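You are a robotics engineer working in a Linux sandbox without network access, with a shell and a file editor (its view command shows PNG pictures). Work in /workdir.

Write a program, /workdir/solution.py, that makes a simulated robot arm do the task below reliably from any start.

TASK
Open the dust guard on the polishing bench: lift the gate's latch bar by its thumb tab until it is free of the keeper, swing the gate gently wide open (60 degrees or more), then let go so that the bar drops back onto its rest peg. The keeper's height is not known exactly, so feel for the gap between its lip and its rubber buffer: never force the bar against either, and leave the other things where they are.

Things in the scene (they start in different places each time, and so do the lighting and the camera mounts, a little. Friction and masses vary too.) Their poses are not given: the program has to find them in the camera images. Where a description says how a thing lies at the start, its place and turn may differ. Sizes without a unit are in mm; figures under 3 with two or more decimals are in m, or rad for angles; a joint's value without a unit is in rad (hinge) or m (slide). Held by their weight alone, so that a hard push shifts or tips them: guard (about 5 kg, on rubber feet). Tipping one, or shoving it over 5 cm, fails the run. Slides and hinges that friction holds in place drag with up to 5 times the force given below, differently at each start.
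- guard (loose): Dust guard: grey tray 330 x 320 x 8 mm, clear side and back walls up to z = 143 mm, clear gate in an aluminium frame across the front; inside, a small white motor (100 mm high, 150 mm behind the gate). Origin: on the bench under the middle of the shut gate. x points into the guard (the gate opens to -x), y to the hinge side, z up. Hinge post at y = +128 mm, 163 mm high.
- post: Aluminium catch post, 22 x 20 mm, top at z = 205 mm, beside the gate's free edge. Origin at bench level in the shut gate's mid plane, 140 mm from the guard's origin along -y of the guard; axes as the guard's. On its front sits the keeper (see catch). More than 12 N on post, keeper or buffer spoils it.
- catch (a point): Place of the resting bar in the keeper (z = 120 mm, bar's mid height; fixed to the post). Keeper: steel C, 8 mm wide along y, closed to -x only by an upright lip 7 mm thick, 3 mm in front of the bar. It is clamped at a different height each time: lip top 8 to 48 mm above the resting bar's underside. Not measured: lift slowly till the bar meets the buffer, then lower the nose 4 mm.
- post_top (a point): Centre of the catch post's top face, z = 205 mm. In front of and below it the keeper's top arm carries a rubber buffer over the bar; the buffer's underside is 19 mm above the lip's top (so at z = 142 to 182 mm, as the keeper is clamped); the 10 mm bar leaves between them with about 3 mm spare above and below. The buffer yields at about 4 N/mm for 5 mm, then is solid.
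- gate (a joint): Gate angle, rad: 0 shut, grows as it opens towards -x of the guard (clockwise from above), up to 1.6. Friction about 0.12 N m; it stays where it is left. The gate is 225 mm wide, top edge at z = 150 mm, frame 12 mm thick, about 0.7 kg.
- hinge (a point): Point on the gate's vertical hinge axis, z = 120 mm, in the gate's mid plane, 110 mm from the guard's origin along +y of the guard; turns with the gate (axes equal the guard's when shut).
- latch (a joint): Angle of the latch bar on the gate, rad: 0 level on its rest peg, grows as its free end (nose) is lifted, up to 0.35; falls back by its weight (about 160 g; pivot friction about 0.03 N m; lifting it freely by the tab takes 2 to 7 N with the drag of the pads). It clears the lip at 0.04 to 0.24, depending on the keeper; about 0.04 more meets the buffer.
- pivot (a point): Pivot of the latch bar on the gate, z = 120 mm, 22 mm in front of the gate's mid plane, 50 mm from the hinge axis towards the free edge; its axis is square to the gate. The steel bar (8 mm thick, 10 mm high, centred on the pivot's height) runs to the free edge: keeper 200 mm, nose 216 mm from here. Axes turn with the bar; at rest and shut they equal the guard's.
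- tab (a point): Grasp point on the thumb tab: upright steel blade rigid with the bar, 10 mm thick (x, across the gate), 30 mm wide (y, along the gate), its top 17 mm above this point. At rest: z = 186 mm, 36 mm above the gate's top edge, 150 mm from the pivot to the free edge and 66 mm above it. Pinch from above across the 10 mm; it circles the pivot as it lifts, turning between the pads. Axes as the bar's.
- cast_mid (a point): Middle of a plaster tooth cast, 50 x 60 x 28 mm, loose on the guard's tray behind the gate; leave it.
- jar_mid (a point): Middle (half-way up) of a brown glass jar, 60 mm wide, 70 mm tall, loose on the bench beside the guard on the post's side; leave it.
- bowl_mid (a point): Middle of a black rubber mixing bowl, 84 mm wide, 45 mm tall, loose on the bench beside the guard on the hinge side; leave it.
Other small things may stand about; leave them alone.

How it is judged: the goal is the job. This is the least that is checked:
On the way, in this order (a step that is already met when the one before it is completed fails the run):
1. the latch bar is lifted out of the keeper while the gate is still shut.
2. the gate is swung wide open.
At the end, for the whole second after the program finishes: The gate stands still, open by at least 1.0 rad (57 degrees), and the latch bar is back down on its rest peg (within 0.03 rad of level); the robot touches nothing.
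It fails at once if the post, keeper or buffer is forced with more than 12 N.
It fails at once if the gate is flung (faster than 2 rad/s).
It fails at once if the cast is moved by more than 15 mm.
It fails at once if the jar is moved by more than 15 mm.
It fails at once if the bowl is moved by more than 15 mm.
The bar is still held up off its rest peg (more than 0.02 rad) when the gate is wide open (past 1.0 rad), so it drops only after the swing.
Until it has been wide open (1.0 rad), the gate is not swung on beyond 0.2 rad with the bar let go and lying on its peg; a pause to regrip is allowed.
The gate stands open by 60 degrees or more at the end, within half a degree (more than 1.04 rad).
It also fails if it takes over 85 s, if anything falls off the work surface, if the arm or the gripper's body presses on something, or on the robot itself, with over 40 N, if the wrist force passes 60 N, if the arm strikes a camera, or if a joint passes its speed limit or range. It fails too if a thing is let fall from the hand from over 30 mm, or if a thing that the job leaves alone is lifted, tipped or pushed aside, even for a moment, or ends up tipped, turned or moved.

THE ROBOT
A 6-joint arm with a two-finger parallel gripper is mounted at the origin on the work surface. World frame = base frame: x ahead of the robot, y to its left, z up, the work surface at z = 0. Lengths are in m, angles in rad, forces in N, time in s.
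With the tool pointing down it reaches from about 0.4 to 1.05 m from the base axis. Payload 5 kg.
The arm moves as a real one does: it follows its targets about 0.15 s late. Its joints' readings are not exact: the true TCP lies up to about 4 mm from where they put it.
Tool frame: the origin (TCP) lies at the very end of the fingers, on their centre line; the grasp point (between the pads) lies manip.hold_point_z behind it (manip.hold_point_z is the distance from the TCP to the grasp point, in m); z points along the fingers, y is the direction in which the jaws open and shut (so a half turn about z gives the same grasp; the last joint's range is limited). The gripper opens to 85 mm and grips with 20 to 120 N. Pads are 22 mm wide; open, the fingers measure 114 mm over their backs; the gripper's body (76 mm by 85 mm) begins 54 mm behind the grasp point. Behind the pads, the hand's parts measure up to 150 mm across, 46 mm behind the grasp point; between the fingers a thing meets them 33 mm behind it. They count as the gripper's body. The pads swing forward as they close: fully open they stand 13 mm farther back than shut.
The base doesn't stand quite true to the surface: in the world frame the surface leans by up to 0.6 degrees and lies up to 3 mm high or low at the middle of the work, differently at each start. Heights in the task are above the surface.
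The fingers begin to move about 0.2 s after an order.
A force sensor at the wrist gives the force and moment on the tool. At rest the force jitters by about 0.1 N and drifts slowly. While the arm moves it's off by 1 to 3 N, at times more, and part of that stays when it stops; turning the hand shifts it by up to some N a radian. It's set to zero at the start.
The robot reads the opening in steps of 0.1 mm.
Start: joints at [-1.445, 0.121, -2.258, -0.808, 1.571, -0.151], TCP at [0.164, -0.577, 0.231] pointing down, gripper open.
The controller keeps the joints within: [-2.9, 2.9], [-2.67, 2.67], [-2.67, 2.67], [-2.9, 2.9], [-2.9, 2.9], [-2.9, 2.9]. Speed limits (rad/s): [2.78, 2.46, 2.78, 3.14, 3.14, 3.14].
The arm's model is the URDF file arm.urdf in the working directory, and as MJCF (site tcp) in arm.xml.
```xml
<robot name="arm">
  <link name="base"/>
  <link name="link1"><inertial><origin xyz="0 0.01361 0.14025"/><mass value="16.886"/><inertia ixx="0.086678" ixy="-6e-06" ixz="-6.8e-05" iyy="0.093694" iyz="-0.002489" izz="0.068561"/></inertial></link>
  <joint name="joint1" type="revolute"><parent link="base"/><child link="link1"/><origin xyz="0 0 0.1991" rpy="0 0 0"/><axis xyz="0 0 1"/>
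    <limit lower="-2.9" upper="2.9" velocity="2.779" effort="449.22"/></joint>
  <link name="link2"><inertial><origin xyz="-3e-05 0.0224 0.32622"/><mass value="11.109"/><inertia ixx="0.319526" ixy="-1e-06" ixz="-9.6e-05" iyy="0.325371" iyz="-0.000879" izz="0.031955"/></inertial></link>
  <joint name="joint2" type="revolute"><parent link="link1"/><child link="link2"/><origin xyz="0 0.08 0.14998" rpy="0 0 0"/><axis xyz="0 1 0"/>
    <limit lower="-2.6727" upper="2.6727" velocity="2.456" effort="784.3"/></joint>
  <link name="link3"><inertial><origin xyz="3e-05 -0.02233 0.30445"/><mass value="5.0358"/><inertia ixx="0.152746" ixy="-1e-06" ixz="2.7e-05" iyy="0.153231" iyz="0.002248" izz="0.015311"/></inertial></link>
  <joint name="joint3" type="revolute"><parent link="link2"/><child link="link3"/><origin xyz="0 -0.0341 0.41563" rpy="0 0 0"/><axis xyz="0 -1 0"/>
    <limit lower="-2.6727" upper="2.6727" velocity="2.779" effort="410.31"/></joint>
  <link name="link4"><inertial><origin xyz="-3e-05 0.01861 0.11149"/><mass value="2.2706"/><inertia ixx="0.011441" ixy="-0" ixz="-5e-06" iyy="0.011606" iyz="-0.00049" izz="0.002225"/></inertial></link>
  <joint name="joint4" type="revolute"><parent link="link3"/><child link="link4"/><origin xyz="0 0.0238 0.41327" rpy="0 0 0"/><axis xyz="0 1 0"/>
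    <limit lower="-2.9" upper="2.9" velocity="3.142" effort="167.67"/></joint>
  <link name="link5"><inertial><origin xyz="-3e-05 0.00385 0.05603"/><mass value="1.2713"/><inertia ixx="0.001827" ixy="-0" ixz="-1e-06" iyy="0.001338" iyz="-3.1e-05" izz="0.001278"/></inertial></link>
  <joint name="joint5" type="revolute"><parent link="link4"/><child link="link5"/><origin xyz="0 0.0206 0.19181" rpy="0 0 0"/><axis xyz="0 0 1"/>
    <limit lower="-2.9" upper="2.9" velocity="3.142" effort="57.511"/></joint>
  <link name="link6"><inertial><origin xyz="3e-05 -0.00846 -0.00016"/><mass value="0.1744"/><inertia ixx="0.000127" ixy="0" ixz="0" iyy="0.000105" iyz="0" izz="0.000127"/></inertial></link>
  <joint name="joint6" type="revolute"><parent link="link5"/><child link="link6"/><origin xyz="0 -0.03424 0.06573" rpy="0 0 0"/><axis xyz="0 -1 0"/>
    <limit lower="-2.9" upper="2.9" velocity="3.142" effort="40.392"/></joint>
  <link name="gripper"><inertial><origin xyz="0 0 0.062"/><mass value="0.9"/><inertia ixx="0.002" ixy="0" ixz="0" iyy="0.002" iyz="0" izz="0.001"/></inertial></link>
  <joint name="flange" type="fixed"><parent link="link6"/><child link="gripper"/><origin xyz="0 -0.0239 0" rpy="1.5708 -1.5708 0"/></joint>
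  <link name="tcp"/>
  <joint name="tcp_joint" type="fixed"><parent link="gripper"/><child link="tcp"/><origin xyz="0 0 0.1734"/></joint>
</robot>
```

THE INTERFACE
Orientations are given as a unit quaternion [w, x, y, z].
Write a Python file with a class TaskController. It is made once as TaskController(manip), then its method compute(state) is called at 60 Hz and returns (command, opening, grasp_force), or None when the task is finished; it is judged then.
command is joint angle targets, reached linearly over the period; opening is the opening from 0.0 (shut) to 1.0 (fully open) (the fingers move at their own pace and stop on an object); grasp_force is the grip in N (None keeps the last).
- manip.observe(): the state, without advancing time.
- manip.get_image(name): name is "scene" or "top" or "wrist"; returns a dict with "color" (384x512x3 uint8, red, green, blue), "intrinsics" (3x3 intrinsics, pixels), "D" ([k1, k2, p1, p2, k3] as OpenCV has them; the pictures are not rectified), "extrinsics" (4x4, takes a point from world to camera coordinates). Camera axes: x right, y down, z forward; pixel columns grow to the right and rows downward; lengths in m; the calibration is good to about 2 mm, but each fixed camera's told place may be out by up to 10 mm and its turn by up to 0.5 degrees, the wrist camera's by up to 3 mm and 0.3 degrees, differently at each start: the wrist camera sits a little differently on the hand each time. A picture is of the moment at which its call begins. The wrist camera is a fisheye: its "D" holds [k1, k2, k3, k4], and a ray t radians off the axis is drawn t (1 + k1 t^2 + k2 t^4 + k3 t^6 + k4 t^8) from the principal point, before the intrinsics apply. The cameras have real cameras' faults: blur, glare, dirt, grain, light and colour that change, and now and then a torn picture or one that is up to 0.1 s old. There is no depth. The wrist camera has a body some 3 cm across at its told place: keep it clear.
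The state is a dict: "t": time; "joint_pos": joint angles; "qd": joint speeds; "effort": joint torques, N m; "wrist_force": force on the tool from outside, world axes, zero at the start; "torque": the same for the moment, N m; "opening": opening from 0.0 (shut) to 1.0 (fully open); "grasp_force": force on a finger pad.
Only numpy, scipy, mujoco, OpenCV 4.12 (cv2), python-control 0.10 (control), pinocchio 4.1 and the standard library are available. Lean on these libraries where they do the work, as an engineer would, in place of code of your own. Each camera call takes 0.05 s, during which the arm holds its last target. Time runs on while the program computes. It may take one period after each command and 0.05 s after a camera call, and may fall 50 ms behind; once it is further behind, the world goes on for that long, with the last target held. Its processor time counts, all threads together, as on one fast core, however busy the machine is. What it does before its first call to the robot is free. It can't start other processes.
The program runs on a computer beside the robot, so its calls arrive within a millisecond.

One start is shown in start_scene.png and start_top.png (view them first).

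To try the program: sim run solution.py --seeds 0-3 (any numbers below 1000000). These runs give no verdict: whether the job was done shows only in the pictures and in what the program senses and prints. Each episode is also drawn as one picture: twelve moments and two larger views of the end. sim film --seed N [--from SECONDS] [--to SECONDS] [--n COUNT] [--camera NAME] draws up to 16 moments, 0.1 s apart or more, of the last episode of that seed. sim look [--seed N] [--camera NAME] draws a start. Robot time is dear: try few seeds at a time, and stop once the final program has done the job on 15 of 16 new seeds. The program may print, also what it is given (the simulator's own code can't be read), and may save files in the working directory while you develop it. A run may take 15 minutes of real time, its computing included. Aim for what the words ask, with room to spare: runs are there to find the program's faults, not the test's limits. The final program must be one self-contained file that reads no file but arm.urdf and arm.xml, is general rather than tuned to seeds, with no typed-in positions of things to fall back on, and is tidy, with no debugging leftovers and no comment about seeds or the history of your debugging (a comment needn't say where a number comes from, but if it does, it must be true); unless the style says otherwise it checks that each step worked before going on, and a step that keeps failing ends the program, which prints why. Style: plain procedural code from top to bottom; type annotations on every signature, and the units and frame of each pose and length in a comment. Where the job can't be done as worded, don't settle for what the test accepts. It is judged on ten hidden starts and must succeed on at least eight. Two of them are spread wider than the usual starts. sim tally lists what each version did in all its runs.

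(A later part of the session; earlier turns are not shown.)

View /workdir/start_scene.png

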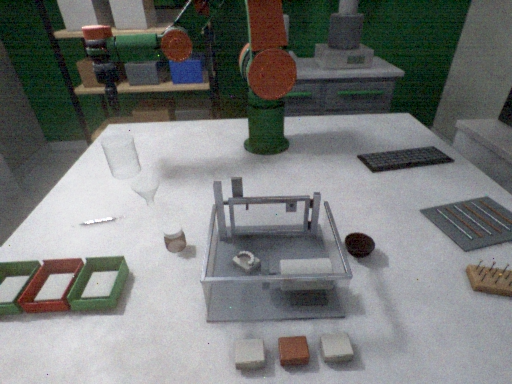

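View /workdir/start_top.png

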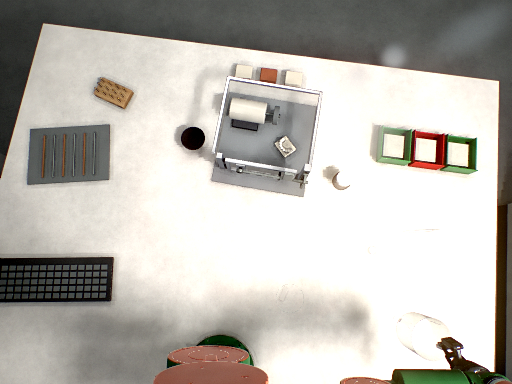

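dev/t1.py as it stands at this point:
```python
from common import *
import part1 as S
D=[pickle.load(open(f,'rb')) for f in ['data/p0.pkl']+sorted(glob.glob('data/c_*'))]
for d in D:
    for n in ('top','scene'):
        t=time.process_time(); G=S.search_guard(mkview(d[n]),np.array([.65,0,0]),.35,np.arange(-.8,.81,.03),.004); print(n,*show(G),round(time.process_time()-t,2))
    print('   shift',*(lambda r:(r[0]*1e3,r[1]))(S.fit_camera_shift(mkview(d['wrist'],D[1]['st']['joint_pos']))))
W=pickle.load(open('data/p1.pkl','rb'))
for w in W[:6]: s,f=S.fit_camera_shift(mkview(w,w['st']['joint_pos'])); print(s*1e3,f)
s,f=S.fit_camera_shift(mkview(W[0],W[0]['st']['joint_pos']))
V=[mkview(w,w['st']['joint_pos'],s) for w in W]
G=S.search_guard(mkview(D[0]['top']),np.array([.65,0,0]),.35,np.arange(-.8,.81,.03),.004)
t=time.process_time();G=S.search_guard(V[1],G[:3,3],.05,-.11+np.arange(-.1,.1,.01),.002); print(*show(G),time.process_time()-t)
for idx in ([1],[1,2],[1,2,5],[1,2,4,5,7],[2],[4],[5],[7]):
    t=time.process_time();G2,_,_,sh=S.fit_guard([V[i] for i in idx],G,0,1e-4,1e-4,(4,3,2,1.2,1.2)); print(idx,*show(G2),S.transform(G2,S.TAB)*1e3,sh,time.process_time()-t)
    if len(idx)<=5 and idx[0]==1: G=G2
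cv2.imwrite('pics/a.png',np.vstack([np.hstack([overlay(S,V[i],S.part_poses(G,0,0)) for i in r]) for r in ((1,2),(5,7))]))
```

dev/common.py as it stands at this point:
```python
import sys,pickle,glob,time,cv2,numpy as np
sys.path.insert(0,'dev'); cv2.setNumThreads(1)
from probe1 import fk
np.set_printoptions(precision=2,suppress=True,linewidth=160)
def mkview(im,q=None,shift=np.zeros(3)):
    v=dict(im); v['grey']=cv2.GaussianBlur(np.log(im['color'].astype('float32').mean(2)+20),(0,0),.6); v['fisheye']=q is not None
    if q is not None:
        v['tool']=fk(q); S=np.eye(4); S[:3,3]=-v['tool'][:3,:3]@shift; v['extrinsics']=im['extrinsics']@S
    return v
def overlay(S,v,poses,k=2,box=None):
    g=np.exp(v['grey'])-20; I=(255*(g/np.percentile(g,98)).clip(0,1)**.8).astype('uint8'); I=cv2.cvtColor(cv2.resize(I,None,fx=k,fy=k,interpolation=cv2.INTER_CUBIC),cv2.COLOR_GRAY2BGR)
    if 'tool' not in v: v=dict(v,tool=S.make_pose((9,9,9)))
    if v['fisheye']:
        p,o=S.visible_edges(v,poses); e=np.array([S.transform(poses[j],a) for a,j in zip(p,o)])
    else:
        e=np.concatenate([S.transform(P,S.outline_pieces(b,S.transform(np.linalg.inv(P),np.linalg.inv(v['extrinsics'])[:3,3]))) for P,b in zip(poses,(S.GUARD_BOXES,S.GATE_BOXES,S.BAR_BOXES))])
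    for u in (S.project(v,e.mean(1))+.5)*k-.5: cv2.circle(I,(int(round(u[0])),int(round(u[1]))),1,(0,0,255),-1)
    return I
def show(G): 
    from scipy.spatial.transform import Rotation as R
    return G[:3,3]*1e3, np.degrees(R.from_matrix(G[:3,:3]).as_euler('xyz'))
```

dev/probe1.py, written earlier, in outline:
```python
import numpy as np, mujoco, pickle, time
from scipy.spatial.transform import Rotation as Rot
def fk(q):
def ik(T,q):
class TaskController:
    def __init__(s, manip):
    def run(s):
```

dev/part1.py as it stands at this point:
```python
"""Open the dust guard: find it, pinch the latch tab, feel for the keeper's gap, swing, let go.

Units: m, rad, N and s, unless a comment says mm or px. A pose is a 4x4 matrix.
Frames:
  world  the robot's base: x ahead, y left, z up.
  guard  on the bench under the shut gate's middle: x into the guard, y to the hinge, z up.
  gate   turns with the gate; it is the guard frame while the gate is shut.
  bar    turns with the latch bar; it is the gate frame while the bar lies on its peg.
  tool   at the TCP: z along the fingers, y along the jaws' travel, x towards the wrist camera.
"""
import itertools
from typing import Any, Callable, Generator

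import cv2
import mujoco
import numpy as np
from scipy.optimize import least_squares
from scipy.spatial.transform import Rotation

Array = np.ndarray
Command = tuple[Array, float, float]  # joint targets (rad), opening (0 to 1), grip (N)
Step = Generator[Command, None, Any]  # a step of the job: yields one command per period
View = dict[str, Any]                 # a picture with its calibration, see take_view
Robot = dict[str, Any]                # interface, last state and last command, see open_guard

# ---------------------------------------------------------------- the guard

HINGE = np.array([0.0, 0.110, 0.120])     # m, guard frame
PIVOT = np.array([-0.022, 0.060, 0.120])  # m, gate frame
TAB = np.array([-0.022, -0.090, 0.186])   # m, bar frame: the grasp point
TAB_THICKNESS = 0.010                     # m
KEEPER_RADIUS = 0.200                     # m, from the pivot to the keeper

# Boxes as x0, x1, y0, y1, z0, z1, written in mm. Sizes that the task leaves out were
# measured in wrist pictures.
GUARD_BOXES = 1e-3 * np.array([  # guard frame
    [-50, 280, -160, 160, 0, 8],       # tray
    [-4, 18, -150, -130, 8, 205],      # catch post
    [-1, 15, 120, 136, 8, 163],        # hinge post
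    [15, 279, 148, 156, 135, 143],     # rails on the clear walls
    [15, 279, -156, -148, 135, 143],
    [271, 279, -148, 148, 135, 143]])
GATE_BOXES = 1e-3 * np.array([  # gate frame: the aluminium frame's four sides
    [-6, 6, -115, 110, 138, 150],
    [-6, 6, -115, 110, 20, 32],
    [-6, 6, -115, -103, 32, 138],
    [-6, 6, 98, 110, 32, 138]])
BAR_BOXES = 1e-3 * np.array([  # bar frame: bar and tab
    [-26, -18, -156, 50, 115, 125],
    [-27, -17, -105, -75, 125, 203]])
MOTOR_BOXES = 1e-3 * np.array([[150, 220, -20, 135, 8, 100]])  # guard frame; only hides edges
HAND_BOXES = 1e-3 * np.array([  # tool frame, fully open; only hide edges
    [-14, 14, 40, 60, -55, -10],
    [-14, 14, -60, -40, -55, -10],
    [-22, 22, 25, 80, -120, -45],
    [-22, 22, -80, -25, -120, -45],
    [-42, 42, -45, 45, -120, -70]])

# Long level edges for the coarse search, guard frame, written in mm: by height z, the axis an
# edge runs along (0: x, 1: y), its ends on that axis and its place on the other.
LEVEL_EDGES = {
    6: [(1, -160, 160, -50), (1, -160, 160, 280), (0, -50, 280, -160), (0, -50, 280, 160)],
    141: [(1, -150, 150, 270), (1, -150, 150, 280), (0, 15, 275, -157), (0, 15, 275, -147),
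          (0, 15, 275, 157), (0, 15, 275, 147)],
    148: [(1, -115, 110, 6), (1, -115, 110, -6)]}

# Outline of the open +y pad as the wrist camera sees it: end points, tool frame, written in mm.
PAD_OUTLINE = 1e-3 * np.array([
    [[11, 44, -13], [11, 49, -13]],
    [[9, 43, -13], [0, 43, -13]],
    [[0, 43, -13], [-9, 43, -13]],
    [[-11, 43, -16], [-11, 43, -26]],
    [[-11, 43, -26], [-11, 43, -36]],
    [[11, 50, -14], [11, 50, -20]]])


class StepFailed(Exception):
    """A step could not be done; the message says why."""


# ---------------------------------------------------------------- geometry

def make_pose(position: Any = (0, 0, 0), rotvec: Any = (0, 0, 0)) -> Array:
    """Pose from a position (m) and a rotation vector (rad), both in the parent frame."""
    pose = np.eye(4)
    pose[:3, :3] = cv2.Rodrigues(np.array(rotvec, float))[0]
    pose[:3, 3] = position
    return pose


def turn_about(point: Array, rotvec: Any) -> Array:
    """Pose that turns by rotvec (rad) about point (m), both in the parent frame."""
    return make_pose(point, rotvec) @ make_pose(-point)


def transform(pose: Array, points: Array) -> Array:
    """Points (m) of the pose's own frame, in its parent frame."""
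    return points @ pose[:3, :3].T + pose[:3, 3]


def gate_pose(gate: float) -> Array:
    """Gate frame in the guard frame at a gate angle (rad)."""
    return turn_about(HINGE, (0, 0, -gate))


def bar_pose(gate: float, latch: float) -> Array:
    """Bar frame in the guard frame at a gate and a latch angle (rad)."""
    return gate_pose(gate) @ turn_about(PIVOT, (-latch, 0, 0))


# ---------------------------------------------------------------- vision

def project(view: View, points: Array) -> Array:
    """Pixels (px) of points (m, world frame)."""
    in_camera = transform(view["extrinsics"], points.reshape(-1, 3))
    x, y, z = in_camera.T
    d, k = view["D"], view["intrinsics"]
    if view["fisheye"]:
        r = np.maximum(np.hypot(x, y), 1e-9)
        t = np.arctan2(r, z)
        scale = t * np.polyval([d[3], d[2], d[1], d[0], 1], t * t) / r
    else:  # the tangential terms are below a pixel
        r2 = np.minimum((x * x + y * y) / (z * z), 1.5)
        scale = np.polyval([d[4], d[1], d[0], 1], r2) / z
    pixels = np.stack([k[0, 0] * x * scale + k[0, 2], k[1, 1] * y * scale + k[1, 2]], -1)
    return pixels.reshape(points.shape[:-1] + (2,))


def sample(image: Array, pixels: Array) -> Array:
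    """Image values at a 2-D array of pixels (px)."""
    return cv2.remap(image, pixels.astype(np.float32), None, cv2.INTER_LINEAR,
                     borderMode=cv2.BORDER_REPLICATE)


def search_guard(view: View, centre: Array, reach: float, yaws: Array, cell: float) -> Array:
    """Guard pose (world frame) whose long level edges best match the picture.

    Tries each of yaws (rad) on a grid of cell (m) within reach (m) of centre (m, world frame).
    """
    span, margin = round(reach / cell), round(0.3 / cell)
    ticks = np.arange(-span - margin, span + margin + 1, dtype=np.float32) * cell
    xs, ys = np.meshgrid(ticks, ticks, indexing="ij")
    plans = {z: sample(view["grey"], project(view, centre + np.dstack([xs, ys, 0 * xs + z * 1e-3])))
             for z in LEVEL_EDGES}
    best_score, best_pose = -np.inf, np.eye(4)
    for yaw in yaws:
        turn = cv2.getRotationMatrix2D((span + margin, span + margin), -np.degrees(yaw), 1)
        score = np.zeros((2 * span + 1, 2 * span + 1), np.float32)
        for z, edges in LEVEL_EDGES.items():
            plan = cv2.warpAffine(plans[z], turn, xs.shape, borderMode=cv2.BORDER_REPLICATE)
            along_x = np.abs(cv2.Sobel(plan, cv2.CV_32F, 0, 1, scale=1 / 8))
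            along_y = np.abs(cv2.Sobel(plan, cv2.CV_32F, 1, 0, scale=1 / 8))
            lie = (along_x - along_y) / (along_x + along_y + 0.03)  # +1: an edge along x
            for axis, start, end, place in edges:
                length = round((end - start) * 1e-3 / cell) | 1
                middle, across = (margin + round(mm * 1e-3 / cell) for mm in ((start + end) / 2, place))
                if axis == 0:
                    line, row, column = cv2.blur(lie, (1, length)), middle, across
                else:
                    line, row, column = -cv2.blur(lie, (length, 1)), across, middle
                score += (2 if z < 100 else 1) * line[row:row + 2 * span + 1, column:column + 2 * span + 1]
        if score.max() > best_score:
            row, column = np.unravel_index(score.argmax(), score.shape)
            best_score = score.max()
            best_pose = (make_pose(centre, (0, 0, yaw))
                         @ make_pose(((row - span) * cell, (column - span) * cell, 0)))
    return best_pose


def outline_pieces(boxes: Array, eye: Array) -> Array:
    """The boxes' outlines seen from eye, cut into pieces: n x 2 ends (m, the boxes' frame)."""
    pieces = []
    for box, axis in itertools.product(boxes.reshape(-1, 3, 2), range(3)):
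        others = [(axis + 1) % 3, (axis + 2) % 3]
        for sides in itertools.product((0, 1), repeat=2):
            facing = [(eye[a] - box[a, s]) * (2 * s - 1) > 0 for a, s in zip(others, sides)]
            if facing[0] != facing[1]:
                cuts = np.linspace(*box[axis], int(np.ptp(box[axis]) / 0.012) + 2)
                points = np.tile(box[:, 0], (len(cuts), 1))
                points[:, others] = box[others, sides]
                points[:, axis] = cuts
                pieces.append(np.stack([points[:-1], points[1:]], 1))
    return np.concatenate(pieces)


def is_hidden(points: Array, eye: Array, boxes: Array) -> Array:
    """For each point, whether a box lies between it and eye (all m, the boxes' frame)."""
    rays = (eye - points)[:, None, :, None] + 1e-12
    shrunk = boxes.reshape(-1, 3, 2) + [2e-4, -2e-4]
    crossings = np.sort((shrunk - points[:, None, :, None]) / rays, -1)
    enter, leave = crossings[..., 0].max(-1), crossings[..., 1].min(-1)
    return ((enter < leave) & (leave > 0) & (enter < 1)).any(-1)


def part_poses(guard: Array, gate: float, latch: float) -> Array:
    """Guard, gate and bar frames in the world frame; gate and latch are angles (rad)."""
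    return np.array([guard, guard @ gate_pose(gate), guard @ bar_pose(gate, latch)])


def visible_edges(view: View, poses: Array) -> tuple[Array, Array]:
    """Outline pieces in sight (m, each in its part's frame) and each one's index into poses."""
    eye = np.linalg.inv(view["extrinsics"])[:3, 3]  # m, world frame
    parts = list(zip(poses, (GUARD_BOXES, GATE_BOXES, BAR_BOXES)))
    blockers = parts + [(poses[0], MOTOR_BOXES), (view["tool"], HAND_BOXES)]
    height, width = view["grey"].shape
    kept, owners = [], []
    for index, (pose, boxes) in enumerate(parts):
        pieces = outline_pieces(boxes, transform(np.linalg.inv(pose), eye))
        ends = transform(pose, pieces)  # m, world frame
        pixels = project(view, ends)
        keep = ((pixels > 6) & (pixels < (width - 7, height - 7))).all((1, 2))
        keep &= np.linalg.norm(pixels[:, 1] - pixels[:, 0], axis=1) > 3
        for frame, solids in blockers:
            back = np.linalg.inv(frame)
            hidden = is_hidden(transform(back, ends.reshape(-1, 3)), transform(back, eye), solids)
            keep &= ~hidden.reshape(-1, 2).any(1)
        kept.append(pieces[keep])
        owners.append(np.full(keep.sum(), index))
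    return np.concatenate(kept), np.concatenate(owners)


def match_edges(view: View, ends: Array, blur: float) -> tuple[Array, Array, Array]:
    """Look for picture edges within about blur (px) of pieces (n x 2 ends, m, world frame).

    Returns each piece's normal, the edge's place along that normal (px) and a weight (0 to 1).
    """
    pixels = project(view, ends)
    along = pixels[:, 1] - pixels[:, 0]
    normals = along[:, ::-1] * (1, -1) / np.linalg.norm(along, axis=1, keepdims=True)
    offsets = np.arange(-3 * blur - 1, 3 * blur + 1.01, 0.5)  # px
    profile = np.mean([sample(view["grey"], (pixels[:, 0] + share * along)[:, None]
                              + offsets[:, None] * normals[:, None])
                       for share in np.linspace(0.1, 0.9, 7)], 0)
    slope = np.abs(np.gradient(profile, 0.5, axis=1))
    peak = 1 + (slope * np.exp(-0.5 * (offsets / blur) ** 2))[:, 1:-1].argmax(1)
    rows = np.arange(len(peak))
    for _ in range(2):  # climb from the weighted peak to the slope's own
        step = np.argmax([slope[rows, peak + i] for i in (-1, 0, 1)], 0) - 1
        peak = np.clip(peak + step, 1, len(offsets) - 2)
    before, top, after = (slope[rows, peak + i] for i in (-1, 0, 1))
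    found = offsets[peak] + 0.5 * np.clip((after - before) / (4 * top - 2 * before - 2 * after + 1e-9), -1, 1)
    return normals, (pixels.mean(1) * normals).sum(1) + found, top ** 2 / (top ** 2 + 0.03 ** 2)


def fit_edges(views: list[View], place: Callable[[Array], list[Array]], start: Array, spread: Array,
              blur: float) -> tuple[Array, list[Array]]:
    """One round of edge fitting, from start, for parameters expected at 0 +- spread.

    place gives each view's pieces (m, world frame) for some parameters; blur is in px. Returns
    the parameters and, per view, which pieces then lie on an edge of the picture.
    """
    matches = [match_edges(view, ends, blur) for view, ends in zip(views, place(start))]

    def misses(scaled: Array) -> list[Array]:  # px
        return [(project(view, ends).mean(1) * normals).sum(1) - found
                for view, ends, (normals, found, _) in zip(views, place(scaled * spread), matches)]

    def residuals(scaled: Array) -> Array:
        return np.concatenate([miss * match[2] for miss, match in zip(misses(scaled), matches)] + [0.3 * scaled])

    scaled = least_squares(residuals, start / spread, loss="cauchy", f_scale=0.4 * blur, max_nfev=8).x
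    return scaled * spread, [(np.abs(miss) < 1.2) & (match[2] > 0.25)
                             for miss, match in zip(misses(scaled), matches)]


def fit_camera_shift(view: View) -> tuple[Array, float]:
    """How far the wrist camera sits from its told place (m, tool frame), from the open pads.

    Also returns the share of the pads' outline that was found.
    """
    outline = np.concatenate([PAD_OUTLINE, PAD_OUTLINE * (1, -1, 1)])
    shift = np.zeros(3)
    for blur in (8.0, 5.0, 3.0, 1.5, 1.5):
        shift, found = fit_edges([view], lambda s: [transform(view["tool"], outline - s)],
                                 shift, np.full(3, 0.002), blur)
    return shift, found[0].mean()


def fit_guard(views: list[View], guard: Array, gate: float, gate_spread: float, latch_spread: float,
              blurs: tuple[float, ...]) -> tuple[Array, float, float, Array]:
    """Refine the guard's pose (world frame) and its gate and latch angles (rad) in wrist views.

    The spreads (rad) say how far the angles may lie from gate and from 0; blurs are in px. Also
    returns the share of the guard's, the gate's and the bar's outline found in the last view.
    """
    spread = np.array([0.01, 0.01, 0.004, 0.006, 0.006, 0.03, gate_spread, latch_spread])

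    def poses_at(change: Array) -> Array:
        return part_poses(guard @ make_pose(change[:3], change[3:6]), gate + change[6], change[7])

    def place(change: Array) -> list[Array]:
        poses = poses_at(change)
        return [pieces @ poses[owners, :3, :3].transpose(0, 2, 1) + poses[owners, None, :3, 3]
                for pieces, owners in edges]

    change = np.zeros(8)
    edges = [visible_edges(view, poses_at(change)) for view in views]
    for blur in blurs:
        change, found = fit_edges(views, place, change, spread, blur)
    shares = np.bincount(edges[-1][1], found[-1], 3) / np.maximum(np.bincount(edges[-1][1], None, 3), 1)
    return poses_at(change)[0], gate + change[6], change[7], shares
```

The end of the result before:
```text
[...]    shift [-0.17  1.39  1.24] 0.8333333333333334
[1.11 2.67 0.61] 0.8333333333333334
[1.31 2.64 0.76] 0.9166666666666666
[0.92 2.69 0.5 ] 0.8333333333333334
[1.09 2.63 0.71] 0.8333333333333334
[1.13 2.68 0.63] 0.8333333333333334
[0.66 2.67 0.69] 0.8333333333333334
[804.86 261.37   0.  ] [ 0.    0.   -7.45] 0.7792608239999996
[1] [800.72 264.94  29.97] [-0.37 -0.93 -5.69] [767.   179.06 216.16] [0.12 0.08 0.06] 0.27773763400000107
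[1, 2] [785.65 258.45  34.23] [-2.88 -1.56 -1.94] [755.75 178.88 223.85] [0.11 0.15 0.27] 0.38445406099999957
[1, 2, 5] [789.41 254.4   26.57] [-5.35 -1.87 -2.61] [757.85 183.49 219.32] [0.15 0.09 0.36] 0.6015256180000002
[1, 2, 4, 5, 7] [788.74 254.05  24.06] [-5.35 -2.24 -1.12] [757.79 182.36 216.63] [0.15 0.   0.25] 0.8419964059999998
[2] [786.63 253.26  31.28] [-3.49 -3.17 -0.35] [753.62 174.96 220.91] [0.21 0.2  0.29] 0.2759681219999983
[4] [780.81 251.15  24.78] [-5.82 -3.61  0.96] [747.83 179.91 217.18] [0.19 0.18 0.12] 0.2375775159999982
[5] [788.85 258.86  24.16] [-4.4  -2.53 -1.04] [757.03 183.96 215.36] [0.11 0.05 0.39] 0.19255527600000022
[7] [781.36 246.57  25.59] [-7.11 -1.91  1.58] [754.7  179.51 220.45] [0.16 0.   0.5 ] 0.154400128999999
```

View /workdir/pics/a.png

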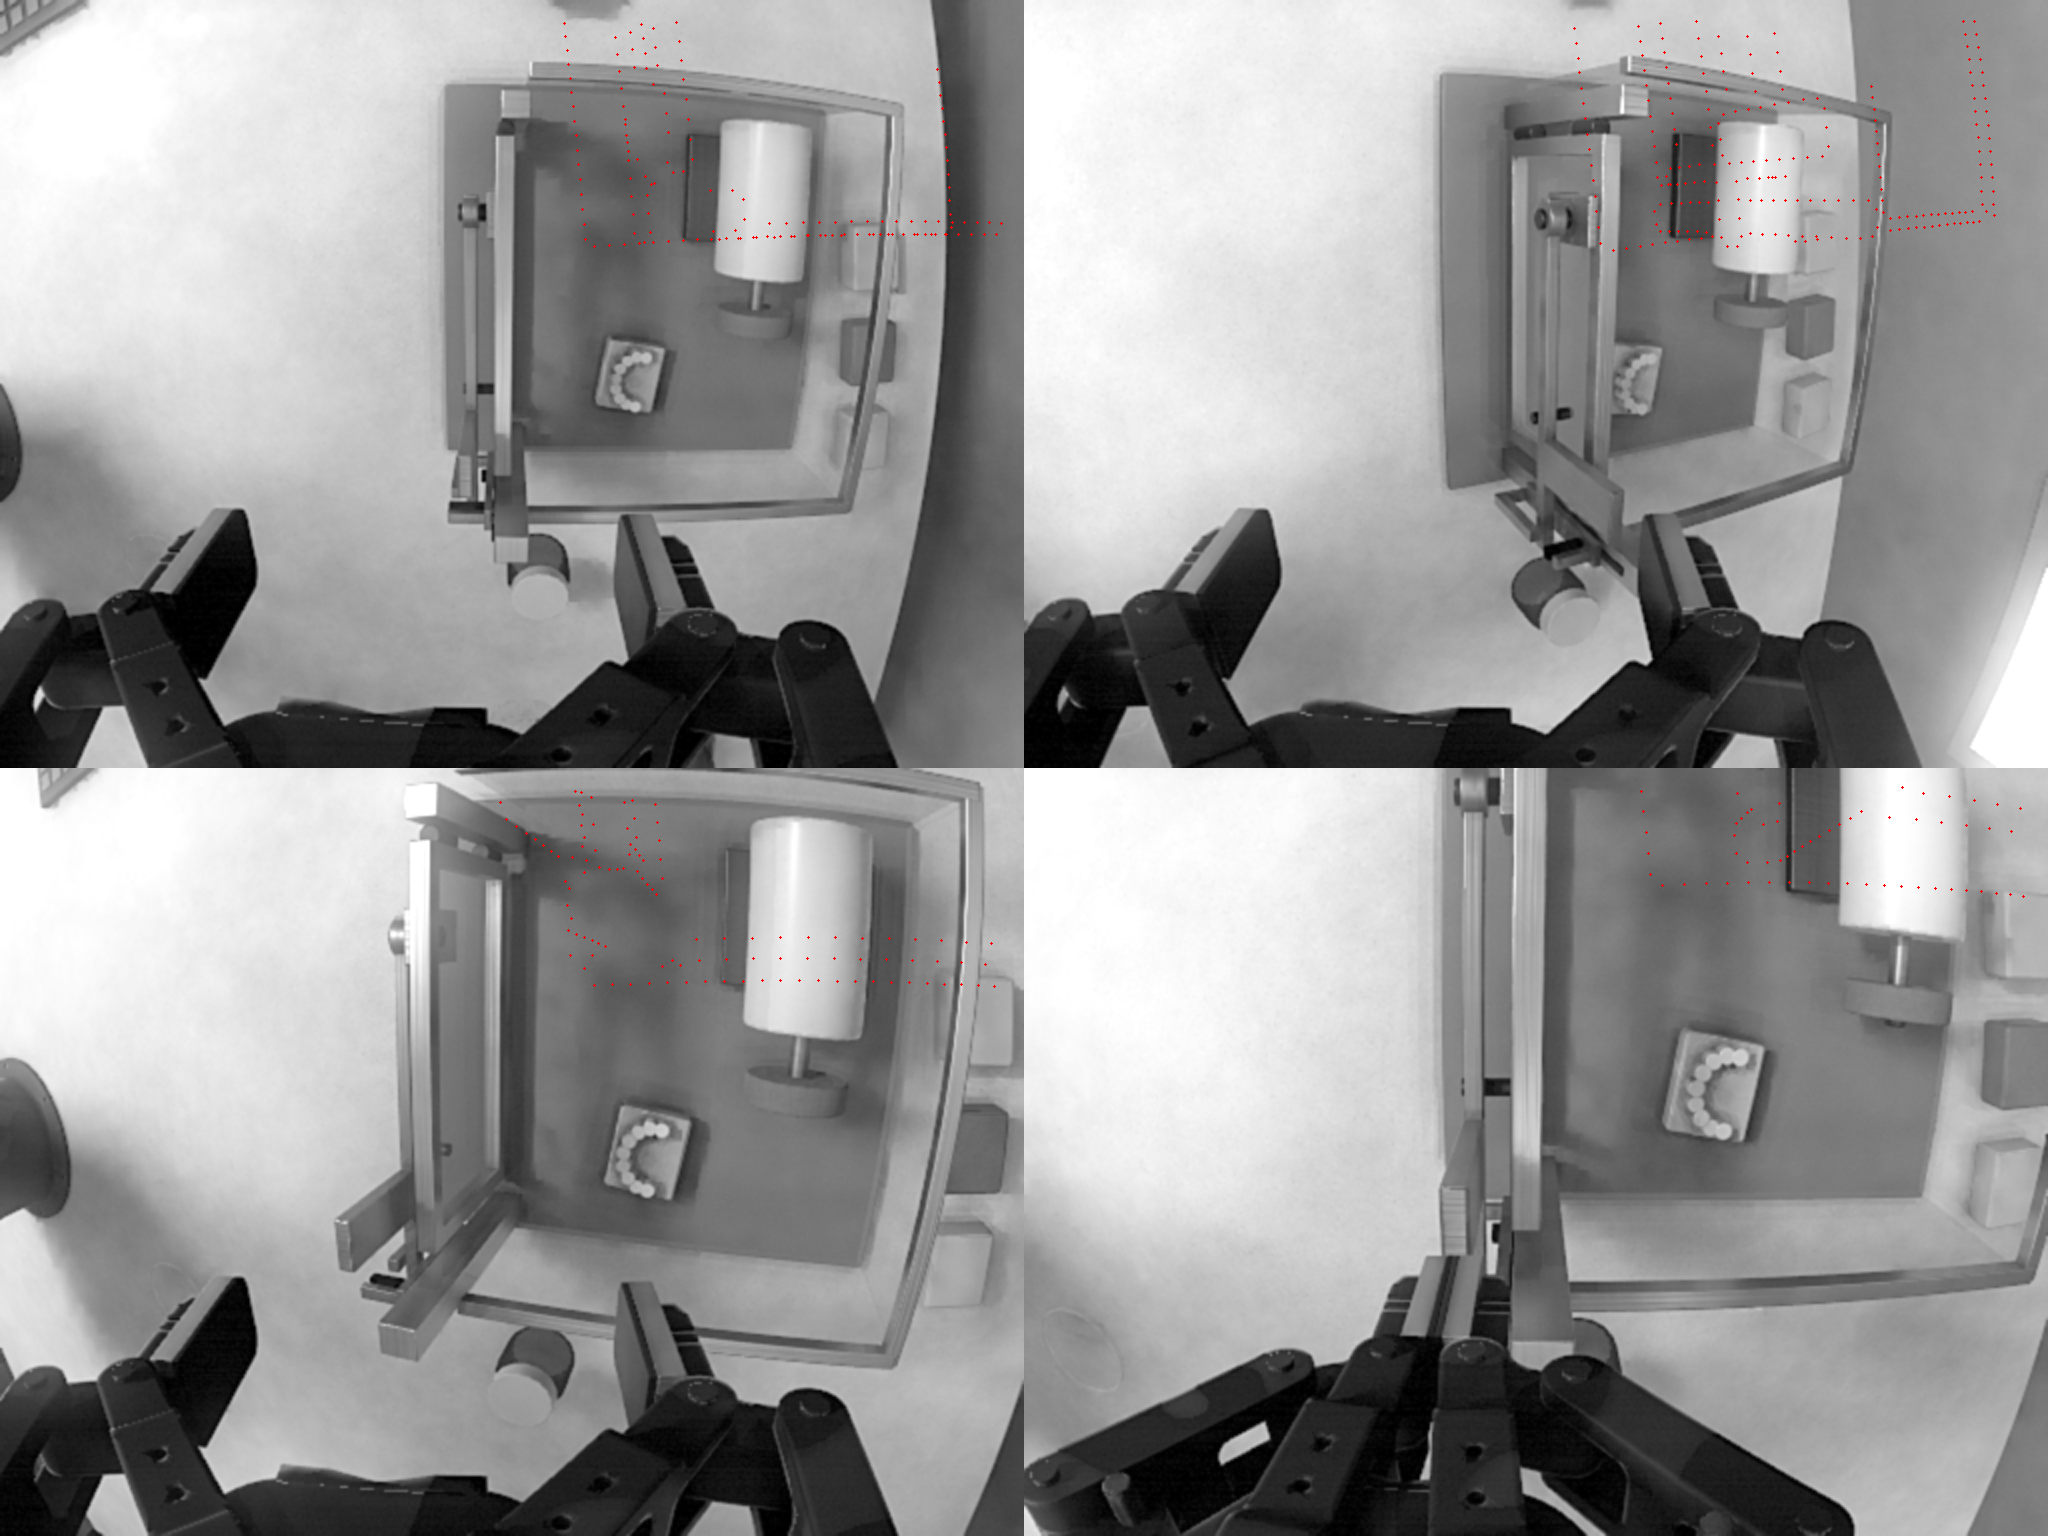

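```bash
cd /workdir; sed -i 's/along_x = np.abs(cv2.Sobel(plan, cv2.CV_32F, 0, 1/along_x = np.abs(cv2.Sobel(plan, cv2.CV_32F, 1, 0/; s/along_y = np.abs(cv2.Sobel(plan, cv2.CV_32F, 1, 0/along_y = np.abs(cv2.Sobel(plan, cv2.CV_32F, 0, 1/' dev/part1.py; python dev/t1.py
```

View /workdir/pics/a.png

```text
top [655.68  87.91   0.  ] [ 0.   0.  -6.3] 0.98
scene [669.83  70.25   0.  ] [ 0.   0.  -6.3] 0.93
   shift [1.11 2.66 0.66] 0.8333333333333334
top [614.19 -43.79   0.  ] [0.   0.   5.73] 1.0
scene [606.03 -33.99   0.  ] [0.   0.   7.45] 0.97
   shift [ 2.14  0.26 -0.41] 0.8333333333333334
top [507.34  90.24   0.  ] [0.   0.   4.01] 0.99
scene [515.04  94.79   0.  ] [0.   0.   4.01] 1.01
   shift [-0.58  0.53  1.78] 0.8333333333333334
top [579.55  71.31   0.  ] [ 0.    0.   16.04] 0.98
scene [576.81  66.36   0.  ] [ 0.    0.   16.04] 0.9
   shift [-2.08 -0.08 -1.23] 0.8333333333333334
top [667.32  25.06   0.  ] [  0.     0.   -11.46] 0.87
scene [659.48  26.65   0.  ] [  0.     0.   -11.46] 0.92
   shift [-0.33  0.56 -2.21] 0.8333333333333334
top [650.63  48.16   0.  ] [0.   0.   4.01] 0.89
scene [647.76  55.96   0.  ] [0.   0.   2.29] 0.86
   shift [-0.   -0.28  2.18] 0.8333333333333334
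top [590.03   4.41   0.  ] [ 0.    0.   -8.02] 0.88
scene [586.92  10.83   0.  ] [ 0.    0.   -9.74] 0.96
   shift [-0.17  1.39  1.24] 0.8333333333333334
[1.11 2.67 0.61] 0.8333333333333334
[1.31 2.64 0.76] 0.9166666666666666
[0.92 2.69 0.5 ] 0.8333333333333334
[1.09 2.63 0.71] 0.8333333333333334
[1.13 2.68 0.63] 0.8333333333333334
[0.66 2.67 0.69] 0.8333333333333334
[666.16  74.56   0.  ] [ 0.    0.   -6.88] 0.7421282309999988
[1] [667.69  75.09  -1.15] [-0.33  0.38 -7.11] [636.09 -10.58 185.51] [0.94 1.   0.85] 0.33016466599999816
[1, 2] [667.53  75.44  -1.04] [-0.3   0.47 -7.17] [636.1  -10.33 185.61] [0.86 0.93 0.76] 0.46085350499999933
[1, 2, 5] [667.24  75.2   -1.7 ] [-0.29  0.37 -7.14] [635.55 -10.59 184.89] [0.94 0.86 0.74] 0.8460569339999999
[1, 2, 4, 5, 7] [667.36  75.16  -1.59] [-0.05  0.39 -7.23] [635.48 -11.35 184.64] [0.77 1.   0.74] 1.908181571
[2] [668.    75.67  -1.71] [-0.34  0.53 -7.27] [636.65  -9.96 185.01] [0.82 0.93 0.71] 0.38902534300000013
[4] [668.6   74.14  -2.74] [ 0.19  0.43 -7.13] [636.89 -13.21 183.12] [0.81 0.97 0.67] 0.3126353470000005
[5] [667.16  74.85  -3.  ] [-0.2   0.28 -7.17] [635.09 -11.16 183.43] [0.91 0.83 0.74] 0.3635121049999981
[7] [667.91  74.5   -1.65] [ 0.7   0.35 -7.33] [635.44 -14.34 183.37] [0.82 0.9  0.73] 0.23107372299999795
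```

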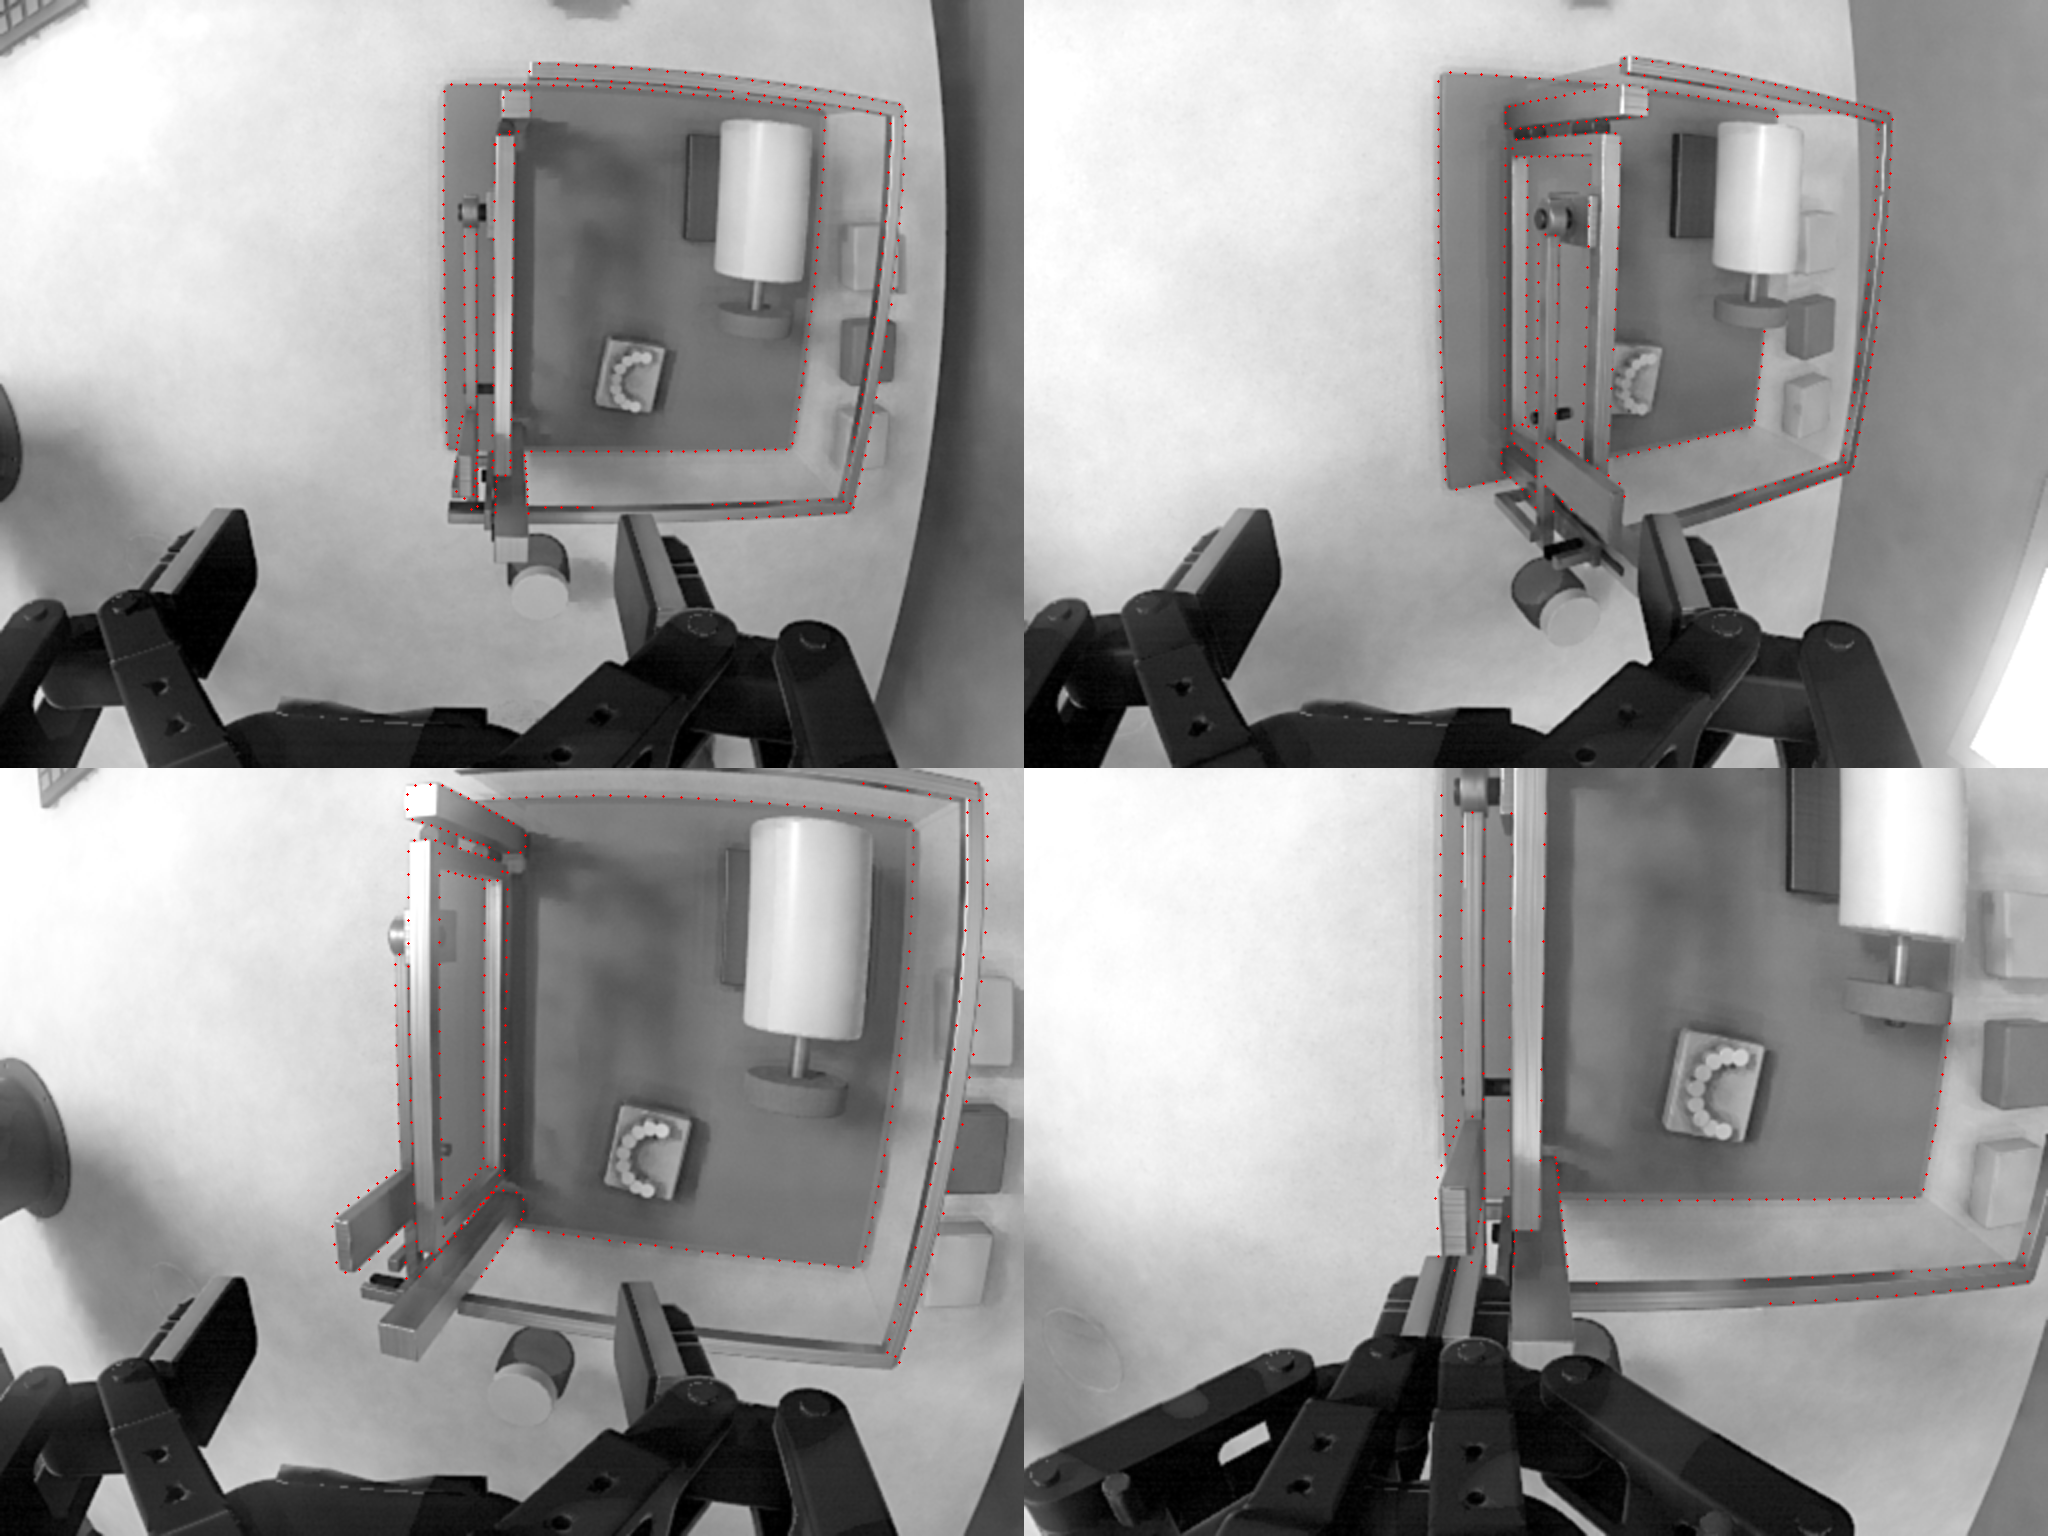

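```bash
cd /workdir; cat > dev/t2.py <<'E'
from common import *
import part1 as S
from probe1 import ik
R0=np.eye(4);R0[:3,:3]=[[0,1,0],[1,0,0],[0,0,-1.]]
for x,y,yaw in [(.68,0,0),(.6,0,0),(.55,-.05,-.25),(.51,.09,0.07),(.5,-.05,-.25),(.5,-.05,.28),(.46,-.1,-.35),(.46,-.1,.35),(.46,.1,-.35),(.46,0,0)]:
    G=S.make_pose((x,y,0),(0,0,yaw)); print(x,y,yaw)
    for lean in (0,.15,.3,.45,.6):
        q=np.array([0,.17,-2.13,-.73,1.57,-1.6]); Q=[]
        for g,a in [(0,0),(0,.3),(.3,.06),(.6,.06),(.9,.06),(1.17,.3),(1.17,.02)]:
            q=ik(G@S.bar_pose(g,a)@S.make_pose(S.TAB,(-lean,0,0))@R0@S.make_pose((0,0,.0187)),q); Q.append(q)
        Q=np.array(Q); print('  ',lean,Q[:,2],Q[-1])
E
python dev/t2.py
cat > dev/t3.py <<'E'
from common import *
import part1 as S
W=pickle.load(open('data/p1.pkl','rb'))
s,f=S.fit_camera_shift(mkview(W[0],W[0]['st']['joint_pos']))
V=[mkview(W[i],W[i]['st']['joint_pos'],s) for i in (1,2,4,5)]
G0=S.make_pose((.6674,.0752,-.0015),(0,0,-.125))
Gs=[S.fit_guard([v],G0,0,1e-4,1e-4,(4,3,2,1.2,1.2))[0] for v in V]
# per box-face offsets
Bs=[S.GUARD_BOXES,S.GATE_BOXES,S.BAR_BOXES]; allB=np.concatenate(Bs); base=[0,6,10]
E=[]
for v,G in zip(V,Gs):
    p,o=S.visible_edges(v,S.part_poses(G,0,0)); idx=np.zeros(p.shape,int)
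    for n,(a,j) in enumerate(zip(p,o)):
        for bi,b in enumerate(Bs[j].reshape(-1,3,2)):
            ax=np.abs(a[1]-a[0]).argmax()
            if all(np.abs(b[k]-a[0,k]).min()<1e-7 for k in range(3) if k!=ax) and (a[:,ax]>=b[ax,0]-1e-7).all() and (a[:,ax]<=b[ax,1]+1e-7).all():
                for k in range(3): idx[n,:,k]=-1 if k==ax else (base[j]+bi)*6+2*k+np.abs(b[k]-a[0,k]).argmin()
    E.append((p,idx))
def place(x):
    d=np.r_[x[:72],0]; return [S.transform(G@S.make_pose(x[72+6*i:75+6*i],x[75+6*i:78+6*i]),p+d[idx]) for i,((p,idx),G) in enumerate(zip(E,Gs))]
sp=np.r_[np.full(72,.0007),np.tile([.001,.001,.001,.003,.003,.003],4)]
sp[[10+1,17,36,37,41,47-47+60,61,64,65,66,67,68,69,71,2,3]]=5e-5
x=np.zeros(96)
for b in (3,2,1.5,1.2): x,f=S.fit_edges(V,place,x,sp,b)
print(((allB+x[:72].reshape(-1,6))*1e3).round(1),[a.mean() for a in f])
E
python dev/t3.py
```

```text
0.68 0 0
   0 [-2.12 -2.13 -2.27 -2.4  -2.49 -2.26 -2.56] [-0.07  0.05 -2.56 -1.03  1.56 -0.47]
   0.15 [-2.14 -2.14 -2.25 -2.34 -2.4  -2.13 -2.46] [-0.05  0.02 -2.46 -0.76  1.5  -0.44]
   0.3 [-2.15 -2.14 -2.23 -2.28 -2.3  -1.99 -2.34] [-0.02  0.04 -2.34 -0.51  1.44 -0.4 ]
   0.45 [-2.15 -2.13 -2.2  -2.21 -2.19 -1.85 -2.21] [ 0.    0.09 -2.21 -0.29  1.39 -0.36]
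   0.6 [-2.15 -2.13 -2.17 -2.13 -2.08 -1.7  -2.08] [ 0.02  0.16 -2.08 -0.08  1.35 -0.32]
0.6 0 0
   0 [-2.34 -2.35 -2.48 -2.6  -2.68 -2.44 -2.76] [-0.09 -0.16 -2.76 -1.01  1.56 -0.49]
   0.15 [-2.35 -2.35 -2.46 -2.55 -2.59 -2.32 -2.65] [-0.05 -0.19 -2.65 -0.73  1.5  -0.45]
   0.3 [-2.36 -2.35 -2.44 -2.49 -2.49 -2.19 -2.53] [-0.02 -0.17 -2.53 -0.5   1.44 -0.41]
   0.45 [-2.36 -2.35 -2.41 -2.42 -2.39 -2.06 -2.41] [ 0.   -0.11 -2.41 -0.29  1.39 -0.36]
   0.6 [-2.36 -2.34 -2.38 -2.34 -2.28 -1.92 -2.28] [ 0.02 -0.03 -2.28 -0.1   1.35 -0.31]
0.55 -0.05 -0.25
   0 [-2.5  -2.46 -2.62 -2.72 -2.77 -2.49 -2.83] [-0.11 -0.28 -2.83 -0.95  1.57 -0.26]
   0.15 [-2.5  -2.45 -2.59 -2.65 -2.67 -2.36 -2.71] [-0.09 -0.31 -2.71 -0.66  1.53 -0.24]
   0.3 [-2.49 -2.43 -2.55 -2.57 -2.56 -2.24 -2.58] [-0.07 -0.27 -2.58 -0.43  1.5  -0.21]
   0.45 [-2.49 -2.41 -2.5  -2.48 -2.44 -2.11 -2.46] [-0.06 -0.2  -2.46 -0.23  1.48 -0.19]
   0.6 [-2.47 -2.38 -2.44 -2.38 -2.32 -1.98 -2.33] [-0.05 -0.1  -2.33 -0.05  1.46 -0.16]
0.51 0.09 0.07
   0 [-2.57 -2.55 -2.7  -2.8  -2.86 -2.58 -2.91] [ 0.13 -0.51 -2.91 -0.81  1.56 -0.35]
   0.15 [-2.58 -2.54 -2.67 -2.73 -2.75 -2.45 -2.79] [ 0.15 -0.49 -2.79 -0.57  1.52 -0.31]
   0.3 [-2.58 -2.54 -2.64 -2.66 -2.65 -2.33 -2.67] [ 0.18 -0.42 -2.67 -0.37  1.48 -0.28]
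   0.45 [-2.58 -2.52 -2.6  -2.58 -2.54 -2.21 -2.55] [ 0.2  -0.32 -2.55 -0.2   1.45 -0.24]
   0.6 [-2.57 -2.5  -2.55 -2.49 -2.42 -2.08 -2.42] [ 0.21 -0.21 -2.42 -0.04  1.42 -0.21]
0.5 -0.05 -0.25
   0 [-2.62 -2.58 -2.74 -2.83 -2.88 -2.59 -2.93] [-0.13 -0.59 -2.93 -0.75  1.57 -0.28]
   0.15 [-2.62 -2.57 -2.71 -2.76 -2.77 -2.47 -2.81] [-0.1  -0.55 -2.81 -0.52  1.53 -0.25]
   0.3 [-2.62 -2.56 -2.67 -2.68 -2.66 -2.35 -2.69] [-0.08 -0.46 -2.69 -0.34  1.5  -0.22]
   0.45 [-2.61 -2.54 -2.62 -2.59 -2.55 -2.22 -2.56] [-0.07 -0.36 -2.56 -0.17  1.47 -0.19]
   0.6 [-2.6  -2.51 -2.57 -2.5  -2.43 -2.1  -2.44] [-0.05 -0.24 -2.44 -0.02  1.45 -0.17]
0.5 -0.05 0.28
   0 [-2.5  -2.6  -2.65 -2.78 -2.89 -2.74 -2.98] [-0.46 -0.85 -2.98 -0.55  1.55 -1.14]
   0.15 [-2.54 -2.62 -2.67 -2.78 -2.85 -2.65 -2.91] [-0.37 -0.72 -2.91 -0.53  1.42 -1.04]
   0.3 [-2.58 -2.63 -2.69 -2.77 -2.81 -2.56 -2.84] [-0.29 -0.62 -2.84 -0.46  1.31 -0.94]
   0.45 [-2.59 -2.61 -2.7  -2.76 -2.75 -2.46 -2.75] [-0.22 -0.52 -2.75 -0.35  1.21 -0.84]
   0.6 [-2.58 -2.57 -2.69 -2.74 -2.69 -2.35 -2.66] [-0.16 -0.42 -2.66 -0.23  1.12 -0.74]
0.46 -0.1 -0.35
   0 [-2.69 -2.66 -2.81 -2.9  -2.94 -2.65 -2.98] [-0.25 -0.95 -2.98 -0.44  1.56 -0.3 ]
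   0.15 [-2.7  -2.65 -2.78 -2.83 -2.83 -2.53 -2.87] [-0.22 -0.77 -2.87 -0.36  1.53 -0.27]
   0.3 [-2.7  -2.64 -2.75 -2.75 -2.73 -2.41 -2.75] [-0.2  -0.62 -2.75 -0.24  1.49 -0.24]
   0.45 [-2.69 -2.62 -2.7  -2.67 -2.62 -2.3  -2.63] [-0.18 -0.48 -2.63 -0.11  1.47 -0.21]
   0.6 [-2.68 -2.6  -2.65 -2.58 -2.51 -2.18 -2.51] [-0.16 -0.35 -2.51  0.02  1.45 -0.18]
0.46 -0.1 0.35
   0 [-2.54 -2.67 -2.69 -2.81 -2.93 -2.83 -3.01] [-0.72 -1.16 -3.01 -0.27  1.55 -1.47]
   0.15 [-2.6  -2.7  -2.73 -2.84 -2.92 -2.78 -2.98] [-0.61 -0.97 -2.98 -0.41  1.4  -1.36]
   0.3 [-2.63 -2.69 -2.75 -2.85 -2.91 -2.71 -2.94] [-0.51 -0.81 -2.94 -0.46  1.27 -1.25]
   0.45 [-2.64 -2.65 -2.76 -2.85 -2.89 -2.63 -2.88] [-0.42 -0.69 -2.88 -0.43  1.14 -1.13]
   0.6 [-2.62 -2.58 -2.74 -2.85 -2.86 -2.54 -2.82] [-0.35 -0.58 -2.82 -0.35  1.03 -1.01]
0.46 0.1 -0.35
   0 [-2.78 -2.61 -2.83 -2.87 -2.86 -2.54 -2.86] [ 0.37 -0.35 -2.86 -0.92  1.58  0.32]
   0.15 [-2.74 -2.55 -2.75 -2.76 -2.74 -2.43 -2.75] [ 0.35 -0.39 -2.75 -0.63  1.62  0.29]
   0.3 [-2.69 -2.48 -2.66 -2.64 -2.61 -2.31 -2.63] [ 0.33 -0.35 -2.63 -0.4   1.66  0.26]
   0.45 [-2.64 -2.4  -2.57 -2.52 -2.49 -2.19 -2.52] [ 0.31 -0.27 -2.52 -0.21  1.69  0.23]
   0.6 [-2.58 -2.31 -2.46 -2.4  -2.37 -2.07 -2.4 ] [ 0.29 -0.18 -2.4  -0.04  1.71  0.2 ]
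0.46 0 0
   0 [-2.69 -2.7  -2.82 -2.92 -2.96 -2.7  -3.  ] [-0.13 -1.37 -3.   -0.05  1.56 -0.53]
   0.15 [-2.71 -2.7  -2.81 -2.87 -2.88 -2.59 -2.91] [-0.08 -1.   -2.91 -0.19  1.49 -0.47]
   0.3 [-2.72 -2.7  -2.79 -2.81 -2.79 -2.48 -2.8 ] [-0.03 -0.78 -2.8  -0.16  1.44 -0.42]
   0.45 [-2.72 -2.7  -2.76 -2.74 -2.69 -2.36 -2.69] [ 0.   -0.6  -2.69 -0.08  1.39 -0.36]
   0.6 [-2.72 -2.69 -2.73 -2.66 -2.59 -2.25 -2.58] [ 0.03 -0.45 -2.58  0.03  1.36 -0.31]
[[ -49.   276.5 -160.   160.    -3.2    9.6]
 [  -4.4   17.3 -151.6 -131.8    7.2  205. ]
 [  -2.1   14.9  121.2  137.     6.4  163. ]
 [  17.2  279.4  149.   157.4  130.2  143. ]
 [  15.   279.2 -158.7 -147.9  134.4  142.6]
 [ 270.2  283.5 -145.3  147.1  140.2  134.2]
 [  -5.2    6.  -115.6  109.4  138.2  150. ]
 [  -4.8    5.2 -115.   110.    28.2   31.8]
 [  -5.2    7.2 -117.  -104.4   30.9  137.7]
 [  -5.6    6.2   98.5  109.9   31.4  137.9]
 [ -25.9  -18.2 -158.9   49.2  115.   125. ]
 [ -27.   -17.  -105.   -77.2  124.7  203. ]] [np.float64(0.9385964912280702), np.float64(0.9440203562340967), np.float64(0.9044368600682594), np.float64(0.9373134328358209)]
```

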